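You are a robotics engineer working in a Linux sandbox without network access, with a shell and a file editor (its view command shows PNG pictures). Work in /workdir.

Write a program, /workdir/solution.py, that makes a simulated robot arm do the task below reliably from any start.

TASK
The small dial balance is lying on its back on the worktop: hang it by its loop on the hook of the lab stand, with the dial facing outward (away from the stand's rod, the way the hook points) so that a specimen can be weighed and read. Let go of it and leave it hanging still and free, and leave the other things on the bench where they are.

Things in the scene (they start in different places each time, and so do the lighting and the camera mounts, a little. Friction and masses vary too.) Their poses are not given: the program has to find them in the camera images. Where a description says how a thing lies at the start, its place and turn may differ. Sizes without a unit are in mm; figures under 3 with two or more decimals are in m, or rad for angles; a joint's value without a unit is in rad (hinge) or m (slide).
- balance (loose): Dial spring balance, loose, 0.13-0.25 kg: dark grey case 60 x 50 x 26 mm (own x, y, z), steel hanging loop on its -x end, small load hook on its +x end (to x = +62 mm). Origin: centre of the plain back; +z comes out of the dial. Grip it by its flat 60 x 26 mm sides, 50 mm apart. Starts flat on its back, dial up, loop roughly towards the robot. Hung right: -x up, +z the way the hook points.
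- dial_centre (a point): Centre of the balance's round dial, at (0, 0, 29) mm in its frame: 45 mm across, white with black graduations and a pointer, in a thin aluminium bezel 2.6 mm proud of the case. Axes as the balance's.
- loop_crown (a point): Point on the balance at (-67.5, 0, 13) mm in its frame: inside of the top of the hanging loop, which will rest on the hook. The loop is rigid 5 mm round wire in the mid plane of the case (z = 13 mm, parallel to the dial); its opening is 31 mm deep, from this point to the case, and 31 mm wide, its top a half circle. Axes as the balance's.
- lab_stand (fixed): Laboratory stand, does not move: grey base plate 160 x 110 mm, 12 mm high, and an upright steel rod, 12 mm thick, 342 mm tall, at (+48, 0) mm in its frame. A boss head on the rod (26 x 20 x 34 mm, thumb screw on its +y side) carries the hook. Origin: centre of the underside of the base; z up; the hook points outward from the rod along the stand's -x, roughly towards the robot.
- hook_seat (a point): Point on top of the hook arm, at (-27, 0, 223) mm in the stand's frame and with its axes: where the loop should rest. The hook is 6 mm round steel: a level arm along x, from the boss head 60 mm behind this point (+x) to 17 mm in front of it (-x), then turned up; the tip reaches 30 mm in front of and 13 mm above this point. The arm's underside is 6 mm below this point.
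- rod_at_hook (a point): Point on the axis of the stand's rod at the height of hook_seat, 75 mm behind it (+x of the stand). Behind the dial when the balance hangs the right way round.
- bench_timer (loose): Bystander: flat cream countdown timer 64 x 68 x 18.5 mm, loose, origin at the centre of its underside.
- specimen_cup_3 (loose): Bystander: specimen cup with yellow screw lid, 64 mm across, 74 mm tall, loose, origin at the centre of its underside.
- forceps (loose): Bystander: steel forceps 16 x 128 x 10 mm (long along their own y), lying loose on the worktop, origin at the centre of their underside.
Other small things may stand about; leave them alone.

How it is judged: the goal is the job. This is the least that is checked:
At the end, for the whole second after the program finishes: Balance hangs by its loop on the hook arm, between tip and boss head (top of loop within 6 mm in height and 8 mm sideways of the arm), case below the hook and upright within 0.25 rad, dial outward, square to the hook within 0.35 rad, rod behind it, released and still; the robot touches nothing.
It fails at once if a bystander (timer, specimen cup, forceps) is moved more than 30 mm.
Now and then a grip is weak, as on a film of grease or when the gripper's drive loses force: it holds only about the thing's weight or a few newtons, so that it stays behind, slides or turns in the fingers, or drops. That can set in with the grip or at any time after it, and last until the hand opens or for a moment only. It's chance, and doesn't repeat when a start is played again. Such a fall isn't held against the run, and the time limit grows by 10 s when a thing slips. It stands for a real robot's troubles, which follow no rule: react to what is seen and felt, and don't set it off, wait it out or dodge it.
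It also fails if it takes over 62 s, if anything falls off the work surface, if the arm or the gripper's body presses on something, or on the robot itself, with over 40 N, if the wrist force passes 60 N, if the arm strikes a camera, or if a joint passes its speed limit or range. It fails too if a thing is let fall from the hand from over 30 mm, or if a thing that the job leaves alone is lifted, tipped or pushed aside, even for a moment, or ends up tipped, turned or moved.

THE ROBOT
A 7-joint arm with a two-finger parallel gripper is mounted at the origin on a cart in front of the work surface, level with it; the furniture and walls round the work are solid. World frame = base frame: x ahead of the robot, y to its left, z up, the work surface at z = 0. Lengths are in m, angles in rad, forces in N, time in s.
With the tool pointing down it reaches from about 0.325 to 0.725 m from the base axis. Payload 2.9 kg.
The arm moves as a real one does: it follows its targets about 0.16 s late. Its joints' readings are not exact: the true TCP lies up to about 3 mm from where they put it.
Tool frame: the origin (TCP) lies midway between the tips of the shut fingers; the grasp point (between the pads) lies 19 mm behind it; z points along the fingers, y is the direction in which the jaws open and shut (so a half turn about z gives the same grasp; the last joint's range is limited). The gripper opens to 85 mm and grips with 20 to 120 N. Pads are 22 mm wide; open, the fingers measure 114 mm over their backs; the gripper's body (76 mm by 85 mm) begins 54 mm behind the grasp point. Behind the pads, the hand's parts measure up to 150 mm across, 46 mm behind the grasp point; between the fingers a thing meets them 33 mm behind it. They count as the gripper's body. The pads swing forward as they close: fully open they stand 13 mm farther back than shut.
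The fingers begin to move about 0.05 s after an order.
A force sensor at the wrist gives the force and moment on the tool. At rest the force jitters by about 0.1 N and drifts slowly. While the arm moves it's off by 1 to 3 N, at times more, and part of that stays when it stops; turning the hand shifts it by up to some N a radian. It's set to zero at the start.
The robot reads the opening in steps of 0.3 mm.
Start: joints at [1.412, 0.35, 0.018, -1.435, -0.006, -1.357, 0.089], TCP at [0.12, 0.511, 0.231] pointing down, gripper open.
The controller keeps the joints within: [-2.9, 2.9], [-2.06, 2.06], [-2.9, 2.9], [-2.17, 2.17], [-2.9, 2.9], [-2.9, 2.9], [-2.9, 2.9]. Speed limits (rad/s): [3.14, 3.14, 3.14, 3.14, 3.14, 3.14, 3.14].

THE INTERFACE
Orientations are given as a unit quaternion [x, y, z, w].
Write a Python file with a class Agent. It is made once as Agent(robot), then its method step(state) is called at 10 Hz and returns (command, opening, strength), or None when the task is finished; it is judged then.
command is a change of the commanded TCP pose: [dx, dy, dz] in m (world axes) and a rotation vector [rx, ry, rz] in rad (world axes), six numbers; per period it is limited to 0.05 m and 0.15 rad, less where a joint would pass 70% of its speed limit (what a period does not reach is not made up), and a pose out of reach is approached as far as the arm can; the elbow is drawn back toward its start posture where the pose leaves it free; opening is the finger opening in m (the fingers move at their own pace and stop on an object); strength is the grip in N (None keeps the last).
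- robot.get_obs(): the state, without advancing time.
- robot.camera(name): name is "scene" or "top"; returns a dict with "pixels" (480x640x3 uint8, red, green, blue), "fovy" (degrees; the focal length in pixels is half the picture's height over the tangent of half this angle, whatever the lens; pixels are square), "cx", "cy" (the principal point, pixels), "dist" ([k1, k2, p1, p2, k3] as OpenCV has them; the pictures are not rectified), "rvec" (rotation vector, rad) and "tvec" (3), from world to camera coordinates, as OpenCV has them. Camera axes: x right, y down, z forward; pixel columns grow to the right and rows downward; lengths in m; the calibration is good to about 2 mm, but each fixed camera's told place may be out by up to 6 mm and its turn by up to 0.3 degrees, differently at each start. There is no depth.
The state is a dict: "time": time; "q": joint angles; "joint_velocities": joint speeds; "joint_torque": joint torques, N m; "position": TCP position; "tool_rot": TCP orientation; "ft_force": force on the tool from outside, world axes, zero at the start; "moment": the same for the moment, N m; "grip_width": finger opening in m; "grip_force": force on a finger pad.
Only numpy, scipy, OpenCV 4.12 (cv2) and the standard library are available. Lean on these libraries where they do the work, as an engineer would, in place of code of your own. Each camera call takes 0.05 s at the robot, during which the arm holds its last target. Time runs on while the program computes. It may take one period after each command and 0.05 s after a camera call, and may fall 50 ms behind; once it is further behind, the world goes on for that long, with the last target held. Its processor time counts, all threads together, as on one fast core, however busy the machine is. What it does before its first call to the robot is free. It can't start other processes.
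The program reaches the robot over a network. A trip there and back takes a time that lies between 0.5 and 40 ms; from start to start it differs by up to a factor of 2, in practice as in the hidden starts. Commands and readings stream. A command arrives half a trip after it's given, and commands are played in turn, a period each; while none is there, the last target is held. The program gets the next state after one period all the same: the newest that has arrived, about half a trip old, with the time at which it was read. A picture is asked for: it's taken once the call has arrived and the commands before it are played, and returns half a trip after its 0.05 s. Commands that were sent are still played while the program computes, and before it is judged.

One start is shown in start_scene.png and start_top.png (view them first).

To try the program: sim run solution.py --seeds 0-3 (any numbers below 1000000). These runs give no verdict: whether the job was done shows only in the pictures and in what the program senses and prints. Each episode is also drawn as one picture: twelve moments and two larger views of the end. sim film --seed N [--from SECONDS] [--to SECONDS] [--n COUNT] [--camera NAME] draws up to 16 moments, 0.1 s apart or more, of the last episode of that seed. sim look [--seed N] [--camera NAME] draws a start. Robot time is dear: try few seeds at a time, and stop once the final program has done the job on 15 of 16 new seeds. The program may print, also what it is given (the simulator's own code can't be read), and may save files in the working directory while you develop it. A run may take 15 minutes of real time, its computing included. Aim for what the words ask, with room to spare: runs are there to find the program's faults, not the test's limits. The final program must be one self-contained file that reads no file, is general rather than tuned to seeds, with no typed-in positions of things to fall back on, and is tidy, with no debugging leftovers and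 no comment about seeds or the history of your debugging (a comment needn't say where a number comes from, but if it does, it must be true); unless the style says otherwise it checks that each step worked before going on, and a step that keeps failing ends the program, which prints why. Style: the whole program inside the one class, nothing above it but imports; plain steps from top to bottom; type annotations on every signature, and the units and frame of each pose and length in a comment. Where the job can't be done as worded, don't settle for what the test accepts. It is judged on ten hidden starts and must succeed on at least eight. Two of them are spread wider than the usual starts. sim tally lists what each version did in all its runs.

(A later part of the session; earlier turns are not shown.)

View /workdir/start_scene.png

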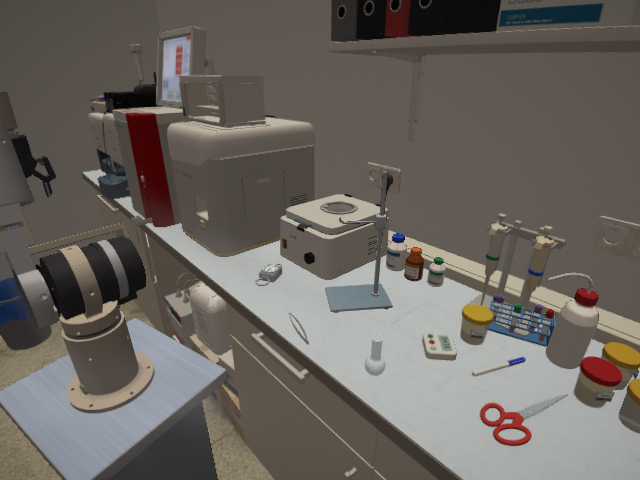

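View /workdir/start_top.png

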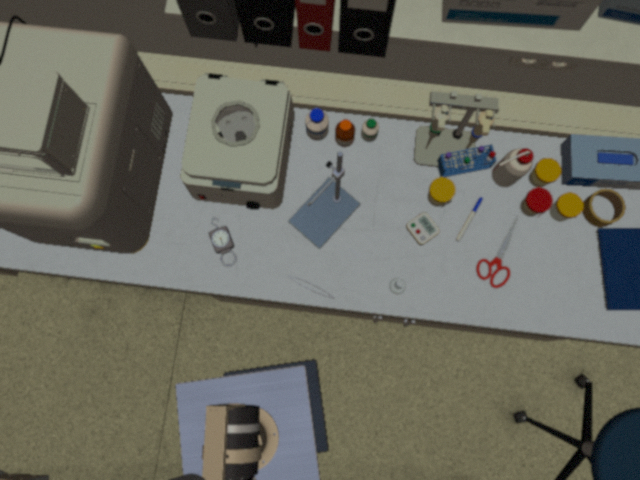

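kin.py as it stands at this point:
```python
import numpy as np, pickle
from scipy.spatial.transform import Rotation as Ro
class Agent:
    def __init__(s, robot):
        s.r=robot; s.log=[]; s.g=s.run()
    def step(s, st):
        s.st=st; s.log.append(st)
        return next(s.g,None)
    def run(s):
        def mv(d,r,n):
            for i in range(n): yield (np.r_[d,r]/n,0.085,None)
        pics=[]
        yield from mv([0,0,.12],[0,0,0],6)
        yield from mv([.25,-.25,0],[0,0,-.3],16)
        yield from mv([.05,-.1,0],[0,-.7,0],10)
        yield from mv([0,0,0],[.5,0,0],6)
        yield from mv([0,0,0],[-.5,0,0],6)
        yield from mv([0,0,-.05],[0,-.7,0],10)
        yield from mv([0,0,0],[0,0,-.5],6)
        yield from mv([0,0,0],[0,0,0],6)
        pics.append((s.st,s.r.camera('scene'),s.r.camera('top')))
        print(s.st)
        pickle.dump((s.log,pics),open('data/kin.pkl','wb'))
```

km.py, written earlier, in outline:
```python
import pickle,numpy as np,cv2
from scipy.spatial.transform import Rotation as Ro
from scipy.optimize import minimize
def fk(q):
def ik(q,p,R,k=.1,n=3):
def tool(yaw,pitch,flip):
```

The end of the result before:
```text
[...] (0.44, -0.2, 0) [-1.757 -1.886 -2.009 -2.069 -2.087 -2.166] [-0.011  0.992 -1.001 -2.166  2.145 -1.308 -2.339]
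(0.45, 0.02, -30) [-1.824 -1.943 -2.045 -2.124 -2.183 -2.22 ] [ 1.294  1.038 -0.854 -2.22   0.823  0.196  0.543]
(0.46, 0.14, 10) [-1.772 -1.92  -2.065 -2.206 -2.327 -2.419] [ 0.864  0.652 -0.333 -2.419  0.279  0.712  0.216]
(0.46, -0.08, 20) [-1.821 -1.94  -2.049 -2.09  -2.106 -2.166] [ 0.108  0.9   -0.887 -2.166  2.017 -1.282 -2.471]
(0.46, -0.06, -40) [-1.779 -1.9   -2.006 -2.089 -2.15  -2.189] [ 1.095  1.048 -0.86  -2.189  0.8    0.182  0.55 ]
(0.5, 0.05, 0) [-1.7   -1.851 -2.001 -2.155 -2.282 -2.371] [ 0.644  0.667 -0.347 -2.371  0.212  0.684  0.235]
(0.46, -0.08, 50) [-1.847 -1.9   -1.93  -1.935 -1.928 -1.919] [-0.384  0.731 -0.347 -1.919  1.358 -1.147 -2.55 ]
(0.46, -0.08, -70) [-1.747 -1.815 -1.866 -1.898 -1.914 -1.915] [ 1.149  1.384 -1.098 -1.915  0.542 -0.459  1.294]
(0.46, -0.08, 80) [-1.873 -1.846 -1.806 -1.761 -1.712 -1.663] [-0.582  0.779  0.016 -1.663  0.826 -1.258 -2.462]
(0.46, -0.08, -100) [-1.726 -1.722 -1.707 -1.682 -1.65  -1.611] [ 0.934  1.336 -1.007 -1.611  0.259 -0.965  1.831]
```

```bash
cd /workdir; cat > kin.py <<'E'
import numpy as np, pickle
from scipy.spatial.transform import Rotation as Ro
def tool(yaw,pitch,flip):
    yaw,pitch=np.radians([yaw,pitch])
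    z=np.array([np.cos(yaw)*np.cos(pitch),np.sin(yaw)*np.cos(pitch),-np.sin(pitch)]);y=np.array([-np.sin(yaw),np.cos(yaw),0])*flip
    return Ro.from_matrix(np.stack([np.cross(y,z),y,z],1))
class Agent:
    def __init__(s, robot):
        s.r=robot; s.log=[]; s.g=s.run(); s.pics=[]
    def step(s, st):
        s.st=st; s.log.append(st)
        return next(s.g,None)
    def run(s):
        s.p=s.st['position'];s.R=Ro.from_quat(s.st['tool_rot'])
        def mv(p,R,n,h=0,w=.085):
            d=np.array(p)-s.p;r=(R*s.R.inv()).as_rotvec();s.p=np.array(p);s.R=R
            u=np.linspace(0,1,n+1);u=np.diff(u*u*(3-2*u))
            for i in u: 
                s.log[-1]['cmd']=np.r_[d,r]*i
                yield (np.r_[d,r]*i,w,None)
            for i in range(h): yield (np.zeros(6),w,None)
            print(np.round(s.st['time'],1),s.st['q'].round(2),(s.st['position']-s.p).round(4))
        yield from mv([.33,.28,.23],tool(20,90,-1),12)
        yield from mv([.46,0,.12],tool(0,90,-1),14,20)
        yield from mv([.46,0,.12],tool(0,65,-1),8,10)
        yield from mv([.46,-.08,.12],tool(-70,45,-1),16,10)
        yield from mv([.48,-.24,.14],tool(-50,45,-1),12,10,.05)
        s.pics.append((s.st,s.r.camera('scene'),s.r.camera('top')))
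        yield from mv([.48,-.24,.14],tool(-50,25,-1),10,10,.05)
        yield from mv([.48,-.24,.14],tool(-30,45,-1),10,10,.05)
        yield from mv([.48,-.24,.14],tool(-30,25,-1),10,10,.05)
        s.pics.append((s.st,s.r.camera('scene'),s.r.camera('top')))
        pickle.dump((s.log,s.pics),open('data/kin2.pkl','wb'))
E
sim run kin.py --seeds 0
cat > an.py <<'E'
from km import *
log,_=pickle.load(open('data/kin2.pkl','rb'))
for i in range(0,len(log)-1,4):
    q=log[i]['q'];J=fk(q)[2];n=np.linalg.svd(J)[2][-1];n*=np.sign(n[0])
    print(i,q,n,'pull %.3f'%(n@(Q0-q)),'moved %.4f'%(n@(log[i+1]['q']-q)))
E
python3 an.py
```

```text
seed 0: ran (18.78 s)
  peaks (forces smoothed over 0.04 s; joint_speed as a share of its limit): {'wrist_N': 1.9, 'joint_speed': 0.53}
  printed:
    1.2 [ 1.1   0.2  -0.3  -1.65  0.05 -1.3   0.39] [-0.0091  0.0116  0.0028]
    4.6 [ 0.27  0.36 -0.22 -1.76  0.09 -1.04  0.02] [ 0.0004 -0.0008  0.0003]
    6.4 [ 0.45  0.13 -0.33 -2.15 -0.03 -0.43  0.16] [ 0.0005 -0.0004  0.0004]
    9.0 [ 1.15  0.9  -1.06 -1.95 -0.07 -0.62  1.6 ] [0.0024 0.0005 0.0007]
    11.2 [ 0.72  0.66 -1.02 -2.11 -0.17 -0.07  1.01] [ 0.0011  0.0003 -0.    ]
    13.3 [ 0.83  0.93 -1.02 -2.17  0.82  0.33  0.31] [ 0.0004 -0.0009  0.0003]
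    15.3 [ 0.29  0.31 -0.66 -2.12  0.54 -0.01 -0.28] [ 0.0002 -0.0012  0.0002]
    17.3 [ 0.4   0.38 -0.63 -2.17  0.6   0.39 -0.2 ] [0.0455 0.0061 0.0407]
seed 0 drawn, picture: /workdir/pics/film_30_0.png
1 run
0 [ 1.409  0.35   0.022 -1.435 -0.006 -1.356  0.091] [ 0.545  0.132 -0.743  0.151  0.258 -0.013 -0.209] pull 0.005 moved -0.0001
4 [ 1.393  0.314 -0.022 -1.483  0.004 -1.343  0.135] [ 0.561  0.138 -0.741  0.146  0.238 -0.013 -0.197] pull -0.000 moved -0.0015
8 [ 1.272  0.219 -0.172 -1.613  0.034 -1.31   0.283] [ 0.601  0.153 -0.733  0.132  0.189 -0.009 -0.158] pull 0.012 moved -0.0065
12 [ 1.098  0.197 -0.296 -1.649  0.054 -1.302  0.386] [ 0.604  0.167 -0.729  0.125  0.192 -0.008 -0.154] pull 0.048 moved -0.0118
16 [ 1.019  0.196 -0.306 -1.683  0.059 -1.273  0.374] [ 0.606  0.168 -0.726  0.124  0.193 -0.009 -0.156] pull 0.093 moved -0.0118
20 [ 0.82   0.219 -0.368 -1.76   0.086 -1.173  0.221] [ 0.593  0.183 -0.716  0.124  0.228 -0.014 -0.184] pull 0.145 moved -0.0144
24 [ 0.539  0.33  -0.398 -1.764  0.143 -1.08   0.025] [ 0.531  0.211 -0.694  0.132  0.323 -0.037 -0.262] pull 0.168 moved -0.0160
28 [ 0.385  0.39  -0.371 -1.737  0.16  -1.046 -0.039] [ 0.504  0.212 -0.682  0.137  0.361 -0.049 -0.29 ] pull 0.204 moved -0.0138
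32 [ 0.354  0.39  -0.328 -1.736  0.14  -1.042 -0.023] [ 0.51   0.203 -0.685  0.139  0.355 -0.045 -0.286] pull 0.267 moved -0.0136
36 [ 0.327  0.376 -0.293 -1.744  0.121 -1.04  -0.008] [ 0.522  0.193 -0.69   0.14   0.341 -0.04  -0.277] pull 0.333 moved -0.0121
40 [ 0.303  0.367 -0.262 -1.751  0.106 -1.039  0.004] [ 0.531  0.186 -0.693  0.141  0.33  -0.036 -0.27 ] pull 0.388 moved -0.0102
44 [ 0.283  0.359 -0.235 -1.757  0.093 -1.037  0.014] [ 0.538  0.18  -0.695  0.142  0.321 -0.033 -0.265] pull 0.435 moved -0.0090
48 [ 0.268  0.346 -0.214 -1.774  0.081 -1.018  0.025] [ 0.546  0.174 -0.696  0.142  0.313 -0.03  -0.259] pull 0.478 moved -0.0104
52 [ 0.332  0.211 -0.242 -1.983  0.035 -0.716  0.077] [ 0.599  0.157 -0.682  0.135  0.282 -0.018 -0.231] pull 0.562 moved 0.0004
56 [ 0.445  0.134 -0.319 -2.144 -0.029 -0.451  0.153] [ 0.62   0.147 -0.657  0.129  0.296 -0.012 -0.239] pull 0.534 moved 0.0056
60 [ 0.451  0.133 -0.331 -2.152 -0.032 -0.433  0.158] [ 0.617  0.148 -0.653  0.129  0.306 -0.012 -0.247] pull 0.526 moved 0.0002
64 [ 0.451  0.133 -0.332 -2.152 -0.032 -0.432  0.158] [ 0.617  0.148 -0.652  0.129  0.307 -0.012 -0.247] pull 0.526 moved 0.0007
68 [ 0.605  0.159 -0.475 -2.161 -0.115 -0.399  0.339] [ 0.569  0.166 -0.606  0.126  0.402 -0.005 -0.322] pull 0.413 moved 0.0880
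72 [ 1.075  0.395 -0.9   -2.165 -0.213 -0.34   0.886] [ 0.202  0.213 -0.278  0.105  0.687  0.008 -0.594] pull 0.488 moved -0.0074
76 [ 1.208  0.718 -1.054 -2.078 -0.091 -0.433  1.285] [ 0.086  0.254 -0.221  0.102  0.7   -0.002 -0.615] pull 0.550 moved -0.0003
80 [ 1.177  0.9   -1.083 -1.968 -0.006 -0.584  1.507] [ 0.079  0.309 -0.274  0.102  0.683 -0.009 -0.589] pull 0.443 moved -0.0071
84 [ 1.155  0.919 -1.08  -1.947 -0.017 -0.618  1.562] [ 0.083  0.32  -0.288  0.102  0.678 -0.003 -0.581] pull 0.440 moved -0.0117
88 [ 1.156  0.904 -1.062 -1.946 -0.051 -0.619  1.589] [ 0.092  0.321 -0.293  0.102  0.677  0.008 -0.578] pull 0.473 moved -0.0116
92 [ 1.151  0.886 -1.05  -1.958 -0.083 -0.613  1.609] [ 0.099  0.32  -0.293  0.102  0.677  0.018 -0.577] pull 0.510 moved -0.0093
96 [ 1.071  0.826 -1.055 -2.039 -0.162 -0.435  1.51 ] [ 0.081  0.255 -0.215  0.101  0.706  0.015 -0.611] pull 0.700 moved 0.0003
100 [ 0.863  0.72  -1.055 -2.116 -0.267 -0.171  1.288] [ 0.045  0.117 -0.08   0.094  0.728 -0.034 -0.662] pull 0.984 moved 0.0171
104 [ 0.719  0.655 -1.02  -2.127 -0.284 -0.064  1.123] [ 0.026  0.045 -0.017  0.09   0.721 -0.071 -0.681] pull 1.046 moved 0.0228
108 [ 0.716  0.654 -1.018 -2.12  -0.222 -0.06   1.063] [ 0.023  0.041 -0.02   0.093  0.718 -0.076 -0.684] pull 0.966 moved 0.0193
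112 [ 0.719  0.657 -1.018 -2.112 -0.169 -0.066  1.015] [ 0.023  0.045 -0.028  0.095  0.717 -0.077 -0.684] pull 0.887 moved 0.0262
116 [ 0.763  0.737 -1.062 -2.128 -0.073  0.002  0.984] [ 0.001 -0.002  0.008  0.094  0.703 -0.096 -0.699] pull 0.878 moved 0.0555
120 [ 0.843  0.924 -1.095 -2.163  0.429  0.191  0.659] [ 0.036  0.133 -0.053 -0.086 -0.641  0.069  0.745] pull -0.430 moved -0.1844
124 [ 0.841  0.939 -1.034 -2.165  0.8    0.32   0.326] [ 0.1    0.269 -0.14  -0.056 -0.548 -0.072  0.768] pull 0.091 moved -0.0180
128 [ 0.831  0.93  -1.025 -2.169  0.819  0.331  0.309] [ 0.109  0.281 -0.152 -0.053 -0.537 -0.085  0.766] pull 0.122 moved -0.0005
132 [ 0.829  0.929 -1.024 -2.17   0.82   0.332  0.309] [ 0.109  0.282 -0.152 -0.053 -0.537 -0.086  0.766] pull 0.123 moved -0.0057
136 [ 0.728  0.728 -0.924 -2.17   0.885  0.353  0.026] [ 0.197  0.309 -0.245 -0.034 -0.484 -0.132  0.743] pull 0.466 moved -0.1392
140 [ 0.481  0.426 -0.785 -2.159  0.701  0.168 -0.222] [ 0.184  0.135 -0.163 -0.057 -0.606  0.024  0.742] pull 0.610 moved -0.0055
144 [ 0.298  0.315 -0.668 -2.124  0.554  0.003 -0.278] [ 0.022 -0.002  0.039 -0.088 -0.682  0.096  0.718] pull 0.505 moved 0.0017
148 [ 0.293  0.312 -0.66  -2.117  0.544 -0.009 -0.281] [ 0.004 -0.011  0.059 -0.091 -0.685  0.099  0.713] pull 0.489 moved 0.0001
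152 [ 0.294  0.312 -0.66  -2.116  0.543 -0.01  -0.281] [ 0.004 -0.012  0.06  -0.091 -0.685  0.099  0.713] pull 0.488 moved -0.0004
156 [ 0.194  0.268 -0.532 -2.148  0.651  0.072 -0.425] [ 0.172  0.056 -0.122 -0.061 -0.645  0.068  0.727] pull 0.803 moved -0.1209
160 [ 0.282  0.29  -0.547 -2.165  0.673  0.266 -0.367] [ 0.445  0.182 -0.453  0.001 -0.436 -0.016  0.611] pull 0.860 moved 0.0963
164 [ 0.403  0.367 -0.627 -2.167  0.601  0.381 -0.209] [ 0.432  0.238 -0.474  0.001 -0.391 -0.034  0.615] pull 0.607 moved 0.0070
168 [ 0.405  0.375 -0.633 -2.17   0.597  0.388 -0.203] [ 0.428  0.243 -0.472  0.    -0.391 -0.035  0.618] pull 0.595 moved 0.0002
```

```bash
cd /workdir; cat > vis.py <<'E'
import itertools
from typing import Callable, Generator, Optional
import cv2
import numpy as np
from scipy.optimize import least_squares
from scipy.spatial.transform import Rotation

class Agent:
    CELL = 0.0025
    MAP_ORIGIN = (0.2, -0.65)
    MAP_SIZE = (240, 420)
    BLUR = {"scene": 0.5, "top": 1.0}
    def __init__(self, robot):
        self.robot = robot
        self.shift = {name: np.zeros(3) for name in self.BLUR}
        self.balance_model = self.build_balance()
        self.stand_model = self.build_stand()

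    @staticmethod
    def frame(position, rotvec):
        pose = np.eye(4)
        pose[:3, :3] = cv2.Rodrigues(np.array(rotvec, float))[0]
        pose[:3, 3] = position
        return pose

    @staticmethod
    def apply(pose, points):
        return np.asarray(points) @ pose[:3, :3].T + pose[:3, 3]

    @staticmethod
    def box(x, y, z):
        return np.array(list(itertools.product(x, y, z)), float) / 1000

    @staticmethod
    def arc(x, z, radius, start=0, stop=360, count=17):
        a = np.radians(np.linspace(start, stop, count))
        return np.column_stack([x + radius * np.cos(a), radius * np.sin(a), np.full(count, z)]) / 1000

    def build_balance(self):
        def outline(z):
            return np.vstack([self.box((-30, 30), (-21, 21), (z,)), self.box((-26, 26), (-25, 25), (z,))])
        return [(0, self.arc(52, 13, 8.5, -180, 90, 8), 0.003), (0, self.box((30, 43), (0,), (13,)), 0.004),
                (1, np.vstack([outline(0), outline(26)]), 0), (2, outline(26), 0),
                (3, self.arc(0, 29, 22.5), 0), (0, self.arc(-52, 13, 18), 0.005)]

    def build_stand(self):
        hook = np.array([[35, 0, 220], [-44, 0, 220], [-52, 0, 224], [-55, 0, 233]]) / 1000
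        return [(0, self.box((-80, 80), (-55, 55), (4, 12)), 0), (1, self.box((-80, 80), (-55, 55), (12,)), 0),
                (2, self.box((48,), (0,), (16, 338)), 0.012), (3, hook, 0.006),
                (4, self.box((35, 61), (-10, 10), (203, 237)), 0)]

    def make_view(self, name, shots):
        shot = shots[0]
        focal = shot["pixels"].shape[0] / 2 / np.tan(np.radians(shot["fovy"]) / 2)
        return {"image": np.mean([s["pixels"] for s in shots], axis=0, dtype=np.float32),
                "K": np.array([[focal, 0, shot["cx"]], [0, focal, shot["cy"]], [0, 0, 1]]),
                "dist": np.array(shot["dist"], float), "blur": self.BLUR[name],
                "pose": self.frame(shot["tvec"], shot["rvec"]) @ self.frame(self.shift[name], (0, 0, 0))}

    def project(self, view, pose, points):
        local = self.apply(view["pose"] @ pose, points)
        return cv2.projectPoints(local, np.zeros(3), np.zeros(3), view["K"], view["dist"])[0][:, 0]

    def render(self, view, model, pose, window):
        left, top, width, height = window
        fine = 4
        labels = np.zeros((height * fine, width * fine), np.uint8)
        points = np.vstack([part[1] for part in model])
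        pixels = (self.project(view, pose, points) - (left, top) + 0.5) * fine - 0.5
        depths = self.apply(view["pose"] @ pose, points)[:, 2]
        ends = np.cumsum([len(part[1]) for part in model])[:-1]
        for (colour, _, wire), corners, depth in zip(model, np.split(np.rint(pixels * 16).astype(np.int32), ends), np.split(depths, ends)):
            if wire:
                cv2.polylines(labels, [corners], False, colour + 1, max(1, round(wire * view["K"][0, 0] / depth.mean() * fine) - 1), shift=4)
            else:
                cv2.fillConvexPoly(labels, cv2.convexHull(corners), colour + 1, shift=4)
        layers = [cv2.resize(cv2.compare(labels, colour + 1, cv2.CMP_EQ), (width, height), interpolation=cv2.INTER_AREA)
                  for colour in range(1 + max(part[0] for part in model))]
        cover = np.dstack(layers).astype(np.float32) / 255
        return cv2.GaussianBlur(cover, (0, 0), view["blur"]).reshape(height, width, -1)

    def comparer(self, view, model, pose, reach, empty=None):
        pixels = self.project(view, pose, np.vstack([part[1] for part in model]))
        left, top = np.maximum(pixels.min(axis=0).astype(int) - reach - 6, 0)
        right, bottom = np.minimum(pixels.max(axis=0).astype(int) + reach + 7, view["image"].shape[1::-1])
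        window = (left, top, right - left, bottom - top)
        image = view["image"][top:bottom, left:right]
        near = cv2.dilate((self.render(view, model, pose, window).sum(axis=2) > 0.2).astype(np.uint8), cv2.getStructuringElement(cv2.MORPH_ELLIPSE, (2 * reach + 1,) * 2))
        if empty is None:
            behind = cv2.inpaint(image.astype(np.uint8), near, 3, cv2.INPAINT_NS).astype(np.float32)
        else:
            behind = empty[top:bottom, left:right]
        used = near > 0
        seen, behind = image[used], behind[used]
        scale = 0.08 * np.median(behind)
        def compare(trial):
            cover = self.render(view, model, trial, window)[used]
            own = seen - behind * (1 - cover.sum(axis=1, keepdims=True))
            colours = np.linalg.solve(cover.T @ cover + 1e-3 * np.eye(cover.shape[1]), cover.T @ own)
            error = (own - cover @ colours).mean(axis=1) / scale
            return np.sign(error) * np.sqrt(np.log1p(error ** 2))
        blank = np.log1p(((seen - behind).mean(axis=1) / scale) ** 2).sum()
        return compare, blank

    def fit(self, views, model, place, spread, camera_spread, reaches=(5, 3)):
        count = len(spread)
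        sigma = np.r_[spread, np.full(3 * len(views), camera_spread)]
        steps = np.r_[np.where(np.array(spread) > 0.05, 0.025, 0.001), np.full(3 * len(views), 0.001)]
        x = np.zeros(len(sigma))
        def posed(x, i):
            return self.frame(x[count + 3 * i:count + 3 * i + 3], (0, 0, 0)) @ place(x[:count])
        for reach in reaches:
            comparers = [self.comparer(view, model, posed(x, i), reach) for i, view in enumerate(views.values())]
            def errors(x):
                return np.concatenate([compare(posed(x, i)) for i, (compare, _) in enumerate(comparers)] + [2 * x / sigma])
            def slopes(x):
                blocks = []
                for i, (compare, _) in enumerate(comparers):
                    base = compare(posed(x, i))
                    block = np.zeros((len(base), len(x)))
                    for k in [*range(count), *range(count + 3 * i, count + 3 * i + 3)]:
                        d = np.eye(len(x))[k] * steps[k]
                        block[:, k] = (compare(posed(x + d / 2, i)) - compare(posed(x - d / 2, i))) / steps[k]
                    blocks.append(block)
                return np.vstack(blocks + [np.diag(2 / sigma)])
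            start = x
            result = least_squares(lambda u: errors(start + u), 0 * x, lambda u: slopes(start + u), x_scale=3 * steps, max_nfev=8, ftol=3e-3)
            x = start + result.x
        match = [1 - np.sum(compare(posed(x, i)) ** 2) / blank for i, (compare, blank) in enumerate(comparers)]
        return x[:count], x[count:].reshape(-1, 3), match

    def plan_view(self, view, height):
        cell_to_world = np.array([[self.CELL, 0, self.MAP_ORIGIN[0]], [0, self.CELL, self.MAP_ORIGIN[1]], [0, 0, height], [0, 0, 1]])
        maps = cv2.initUndistortRectifyMap(view["K"], view["dist"], np.linalg.inv(view["pose"][:3] @ cell_to_world), np.eye(3), self.MAP_SIZE, cv2.CV_32FC1)
        return cv2.remap(view["image"], *maps, cv2.INTER_LINEAR, borderMode=cv2.BORDER_REPLICATE)

    def search(self, view, model, shades, height, half, turns):
        plan = self.plan_view(view, height).mean(axis=2)
        above = {"K": np.array([[10 / self.CELL, 0, half], [0, 10 / self.CELL, half], [0, 0, 1]]), "dist": np.zeros(5), "pose": self.frame((0, 0, 10), (0, 0, 0)), "blur": 1.0}
        best = []
        for turn in turns:
            cover = self.render(above, model, self.frame((0, 0, 0), (0, 0, turn)), (0, 0, 2 * half + 1, 2 * half + 1))
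            template = 1 + cover @ (np.float32(shades) - 1)
            mask = cv2.dilate((cover.sum(axis=2) > 0.2).astype(np.uint8), np.ones((9, 9), np.uint8))
            scores = np.nan_to_num(cv2.matchTemplate(plan, template, cv2.TM_CCOEFF_NORMED, mask=mask), posinf=0)
            _, score, _, cell = cv2.minMaxLoc(scores)
            best.append((score, *(np.add(cell, half) * self.CELL + self.MAP_ORIGIN), turn))
        return sorted(best, reverse=True)
E
cat > tv.py <<'E'
from vis import *
import pickle,glob,time,sys
cv2.setNumThreads(1)
np.set_printoptions(precision=4,suppress=True,linewidth=200)
def overlay(a,view,model,pose,size,z):
    pts=np.vstack([p[1] for p in model]);uv=a.project(view,pose,pts);c=((uv.min(0)+uv.max(0))/2).astype(int)-size//2
    im=cv2.resize(view['image'][c[1]:c[1]+size,c[0]:c[0]+size],None,fx=z,fy=z,interpolation=cv2.INTER_CUBIC).clip(0,255)
    im=(im*220/np.percentile(im,99)).clip(0,255).astype(np.uint8)
    for col,p,w in model:
        u=np.int32(((a.project(view,pose,p)-c+.5)*z-.5)*16)
        cv2.polylines(im,[u if w else cv2.convexHull(u)],not w,(255,0,0),1,cv2.LINE_AA,4)
    return im
if __name__=='__main__':
  ims=[]
  for f in sorted(glob.glob('data/s*.pkl')):
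    d=pickle.load(open(f,'rb'));a=Agent(None);t=time.process_time()
    V={n:a.make_view(n,d[n]) for n in a.BLUR}
    b=a.search(V['top'],a.stand_model[:2],[.6,.6],.012,44,np.radians(np.arange(-130,50,6)))[0];t1=time.process_time()
    pl=lambda x:a.frame((b[1]+x[0],b[2]+x[1],0),(0,0,b[3]+x[2]))
    x,sh,m=a.fit(V,a.stand_model,pl,[.03,.03,.3],.004,(6,3));S=pl(x);t2=time.process_time()
    for n,s in zip(a.BLUR,sh):a.shift[n]+=s
    V={n:a.make_view(n,d[n]) for n in a.BLUR}
    print(f,'%.2f'%b[0],S[:2,3],'%.1f'%np.degrees(b[3]+x[2]),x,(sh*1e3).round(1).ravel(),np.round(m,2),'t %.2f %.2f'%(t1-t,t2-t1))
    bs=a.search(V['top'],a.balance_model,[.75,.45,.45,1.05],.02,34,np.radians(np.arange(-180,180,10)));b=bs[0];t3=time.process_time()
    x,sh,m=a.fit(V,a.balance_model,pl,[.03,.03,.3],.002);B=pl(x);t4=time.process_time()
    print('      ','%.2f'%b[0],'2nd %.2f'%max(c[0] for c in bs if np.cos(c[3]-b[3])<.7 or np.hypot(c[1]-b[1],c[2]-b[2])>.03),B[:2,3],'%.1f'%np.degrees(b[3]+x[2]),x,(sh*1e3).round(1).ravel(),np.round(m,2),'t %.2f %.2f'%(t3-t2,t4-t3))
    ims.append(np.hstack([overlay(a,V[n],a.stand_model,S,150,3) for n in V]+[overlay(a,V[n],a.balance_model,a.frame(s,(0,0,0))@B,75,6) for n,s in zip(V,sh)]))
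  cv2.imwrite('a.png',np.vstack(ims[:4])[...,::-1])
E
OMP_NUM_THREADS=1 OPENBLAS_NUM_THREADS=1 python3 tv.py
```

View /workdir/a.png

```text
data/s000.pkl 0.89 [ 0.5885 -0.3368] -60.1 [ 0.001  -0.0018 -0.0366] [ 0.9 -1.  -1.6 -0.9  0.9  3.3] [0.78 0.91] t 0.31 0.51
       0.84 2nd 0.76 [0.5431 0.0992] 30.9 [-0.0019  0.0017  0.0149] [-0.5  2.6  3.3  0.5 -2.5  0.6] [0.55 0.79] t 0.49 0.19
data/s001.pkl 0.95 [ 0.5511 -0.3438] -33.2 [ 0.0061 -0.0038  0.0147] [ 5.2 -3.7 -3.4 -5.1  3.6 -3.8] [0.79 0.95] t 0.31 0.88
       0.88 2nd 0.78 [0.4978 0.0325] 12.4 [0.0003 0.0025 0.0411] [-0.4  1.6  0.3  0.4 -1.6 -0.9] [0.64 0.84] t 0.47 0.13
data/s002.pkl 0.91 [ 0.5768 -0.3419] -57.8 [-0.0007  0.0031  0.0037] [-0.8  2.3 -5.1  0.7 -2.2  1.3] [0.82 0.93] t 0.31 0.63
       0.82 2nd 0.74 [0.4918 0.0534] -2.3 [-0.0007  0.0034 -0.0394] [-0.9  1.1  1.7  0.9 -1.1 -0.7] [0.6  0.81] t 0.46 0.13
data/s003.pkl 0.88 [ 0.5169 -0.2904] -42.9 [-0.0006  0.0046  0.0539] [ 0.2  3.1 -0.6 -0.2 -3.   2.7] [0.79 0.93] t 0.30 0.65
       0.84 2nd 0.77 [0.4473 0.0248] -27.8 [0.0023 0.0023 0.0377] [-0.2  0.9 -1.7  0.2 -0.9 -0.4] [0.57 0.81] t 0.46 0.16
data/s004.pkl 0.88 [ 0.561  -0.3425] -58.1 [ 0.001   0.     -0.0025] [ 2.7 -1.5 -0.8 -2.4  1.5  0.2] [0.81 0.93] t 0.30 0.57
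       0.84 2nd 0.76 [0.497  0.0344] -12.5 [-0.0005  0.0044 -0.0439] [-0.7  2.2 -1.6  0.7 -2.2 -0.6] [0.62 0.8 ] t 0.46 0.18
data/s005.pkl 0.95 [ 0.4893 -0.2565] -52.1 [ 0.0018  0.001  -0.0014] [ 1.   1.4 -1.7 -0.8 -1.2 -1.7] [0.79 0.94] t 0.31 0.69
       0.86 2nd 0.77 [ 0.4545 -0.0632] -37.5 [0.002  0.0018 0.0442] [-0.1  1.2 -1.9  0.1 -1.2 -0.1] [0.6  0.83] t 0.45 0.16
data/s006.pkl 0.91 [ 0.5609 -0.3039] -49.1 [-0.0016  0.0011  0.0499] [-3.4  1.   4.2  3.4 -0.9 -4.4] [0.72 0.93] t 0.29 0.51
       0.82 2nd 0.69 [0.5314 0.0774] 7.5 [ 0.0039  0.0024 -0.0439] [ 2.9  0.6  3.  -2.9 -0.6 -2.2] [0.6  0.85] t 0.45 0.22
data/s007.pkl 0.91 [ 0.5298 -0.2748] -53.5 [-0.0002  0.0002 -0.0267] [ 0.5 -0.6 -1.8 -0.5  0.6 -1.2] [0.77 0.93] t 0.30 0.43
       0.86 2nd 0.76 [0.47   0.0521] 12.7 [0.     0.0021 0.047 ] [ 0.7  0.8  0.7 -0.6 -0.8 -1.1] [0.61 0.84] t 0.44 0.13
data/s008.pkl 0.93 [ 0.5473 -0.362 ] -37.6 [0.0023 0.0005 0.0426] [ 3.1 -0.3  0.1 -3.   0.3  0.5] [0.82 0.94] t 0.31 0.57
       0.82 2nd 0.72 [ 0.4902 -0.1405] -24.2 [0.0002 0.002  0.1015] [-0.1  0.5  1.8  0.1 -0.5 -0.1] [0.57 0.82] t 0.46 0.14
data/s009.pkl 0.91 [ 0.5526 -0.3142] -38.0 [0.0001 0.0008 0.0351] [-0.1  1.5 -3.1  0.2 -1.5  2.1] [0.81 0.92] t 0.30 0.49
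       0.81 2nd 0.72 [0.5184 0.063 ] 42.0 [-0.0016  0.003   0.0357] [-1.6  2.2  1.4  1.6 -2.2 -1.8] [0.6  0.78] t 0.45 0.17
data/s010.pkl 0.93 [ 0.5647 -0.365 ] -56.2 [0.0022 0.     0.0321] [ 2.5 -0.6  2.1 -2.5  0.6  0.9] [0.8  0.94] t 0.31 0.53
       0.87 2nd 0.79 [ 0.4707 -0.1966] 34.5 [0.0007 0.0009 0.0781] [-0.   1.6 -0.8  0.2 -1.5 -1.5] [0.65 0.89] t 0.47 0.14
data/s011.pkl 0.93 [ 0.5123 -0.4151] -59.2 [ 0.0023 -0.0001 -0.0218] [ 1.1 -0.2 -0.7 -1.   0.2 -2.2] [0.82 0.93] t 0.31 0.69
       0.87 2nd 0.79 [0.4744 0.0025] -10.0 [ 0.0019  0.0025 -0.0001] [ 0.6  0.5 -0.7 -0.6 -0.5 -1.9] [0.63 0.75] t 0.44 0.16
data/s012.pkl 0.90 [ 0.5427 -0.3044] -55.5 [ 0.0002 -0.0019  0.044 ] [ 0.7 -2.1 -2.7 -0.7  2.1  0.3] [0.79 0.91] t 0.30 0.55
       0.84 2nd 0.79 [0.4846 0.0195] -15.7 [-0.0004  0.002   0.0749] [-0.2  1.  -0.4  0.2 -1.  -0.7] [0.57 0.79] t 0.46 0.17
data/s013.pkl 0.90 [ 0.5664 -0.3226] -52.7 [-0.0011 -0.0001 -0.0129] [-1.1 -0.3 -4.   1.1  0.3  0.1] [0.8  0.92] t 0.30 0.59
       0.83 2nd 0.77 [0.473  0.0841] -44.5 [ 0.0005  0.0016 -0.0787] [-0.7  1.3  0.7  0.8 -1.3  1.4] [0.62 0.79] t 0.46 0.16
data/s014.pkl 0.94 [ 0.5765 -0.3339] -35.2 [ 0.004  -0.0014 -0.0216] [ 3.1 -0.7 -1.3 -3.   0.7 -0.4] [0.8  0.92] t 0.31 0.79
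       0.86 2nd 0.76 [0.545  0.1106] 41.6 [-0.      0.0031  0.028 ] [-0.3  2.   1.5  0.3 -2.  -2.4] [0.53 0.84] t 0.44 0.10
data/s015.pkl 0.92 [ 0.4963 -0.3622] -59.1 [-0.0012 -0.0022 -0.0186] [-0.3 -3.  -4.6  0.3  2.9 -2. ] [0.8  0.94] t 0.30 0.75
       0.85 2nd 0.79 [ 0.4458 -0.2123] -6.8 [0.0008 0.0002 0.0561] [-0.1  0.6  0.4  0.1 -0.6  0.5] [0.56 0.82] t 0.45 0.12
data/s016.pkl 0.90 [ 0.5209 -0.3015] -50.1 [0.0009 0.0035 0.0339] [ 0.7  2.4 -0.3 -0.7 -2.3 -1.7] [0.74 0.93] t 0.30 0.79
       0.87 2nd 0.80 [ 0.4601 -0.0841] 33.8 [0.0001 0.0009 0.0668] [ 0.8  0.4 -1.2 -0.8 -0.4 -1.2] [0.54 0.84] t 0.46 0.11
data/s017.pkl 0.88 [ 0.5376 -0.3736] -49.6 [ 0.0001 -0.0011  0.0414] [-1.1 -1.3  1.2  1.   1.3  0.4] [0.7  0.94] t 0.30 0.62
       0.89 2nd 0.79 [ 0.4527 -0.0768] 22.3 [0.0052 0.0032 0.0401] [ 3.3  1.8  0.4 -3.3 -1.7 -2.4] [0.54 0.87] t 0.46 0.21
data/s018.pkl 0.94 [ 0.4957 -0.2692] -58.0 [ 0.0032 -0.0042  0.0007] [ 2.  -3.6 -3.9 -2.   3.5 -5.8] [0.8  0.92] t 0.32 0.73
       0.85 2nd 0.75 [0.5152 0.0537] 27.2 [ 0.0002  0.0012 -0.0485] [-0.   0.8  0.7  0.  -0.7 -1.3] [0.6  0.85] t 0.44 0.12
data/s019.pkl 0.93 [ 0.523  -0.3253] -58.4 [-0.002  -0.0003 -0.0068] [-2.1 -1.3 -6.5  2.   1.3 -4.2] [0.79 0.93] t 0.30 0.71
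       0.81 2nd 0.78 [0.4573 0.1422] 9.7 [-0.0002  0.0022 -0.0055] [-0.5  0.8  2.6  0.5 -0.8 -0.6] [0.6  0.75] t 0.44 0.16
data/s020.pkl 0.94 [ 0.5771 -0.2904] -44.7 [ 0.0021 -0.0004  0.0228] [ 0.8  0.7  2.1 -0.7 -0.7 -2.1] [0.64 0.92] t 0.31 0.61
       0.92 2nd 0.86 [ 0.4982 -0.0723] 48.7 [ 0.0007  0.0002 -0.0228] [ 0.3  0.2  0.9 -0.3 -0.2 -0.7] [0.47 0.83] t 0.46 0.13
data/s021.pkl 0.90 [ 0.5473 -0.3707] -57.9 [ 0.0023 -0.0032  0.0016] [ 1.9 -1.7 -1.2 -1.8  1.7  0.3] [0.79 0.94] t 0.32 0.66
       0.85 2nd 0.77 [0.4831 0.0366] -41.6 [ 0.0006  0.0041 -0.0284] [-1.1  2.4  1.5  1.2 -2.3 -0.5] [0.63 0.8 ] t 0.47 0.19
data/s022.pkl 0.90 [ 0.5376 -0.2566] -41.5 [-0.0024  0.0034 -0.027 ] [-2.4  2.6 -4.4  2.3 -2.5 -1.7] [0.76 0.93] t 0.32 0.78
       0.85 2nd 0.77 [0.5019 0.0739] 12.2 [-0.0006  0.0014  0.0378] [ 0.2  0.2  0.5 -0.2 -0.2 -0.9] [0.6  0.82] t 0.45 0.12
data/s023.pkl 0.96 [ 0.5285 -0.3839] -57.2 [-0.0015  0.0036  0.0137] [ 0.2  2.   1.2 -0.2 -1.9  2.8] [0.82 0.94] t 0.31 0.61
       0.84 2nd 0.76 [0.4736 0.0892] -22.6 [-0.0014  0.0017 -0.0462] [-1.6  0.8  0.6  1.6 -0.7  0.6] [0.67 0.74] t 0.47 0.16
```

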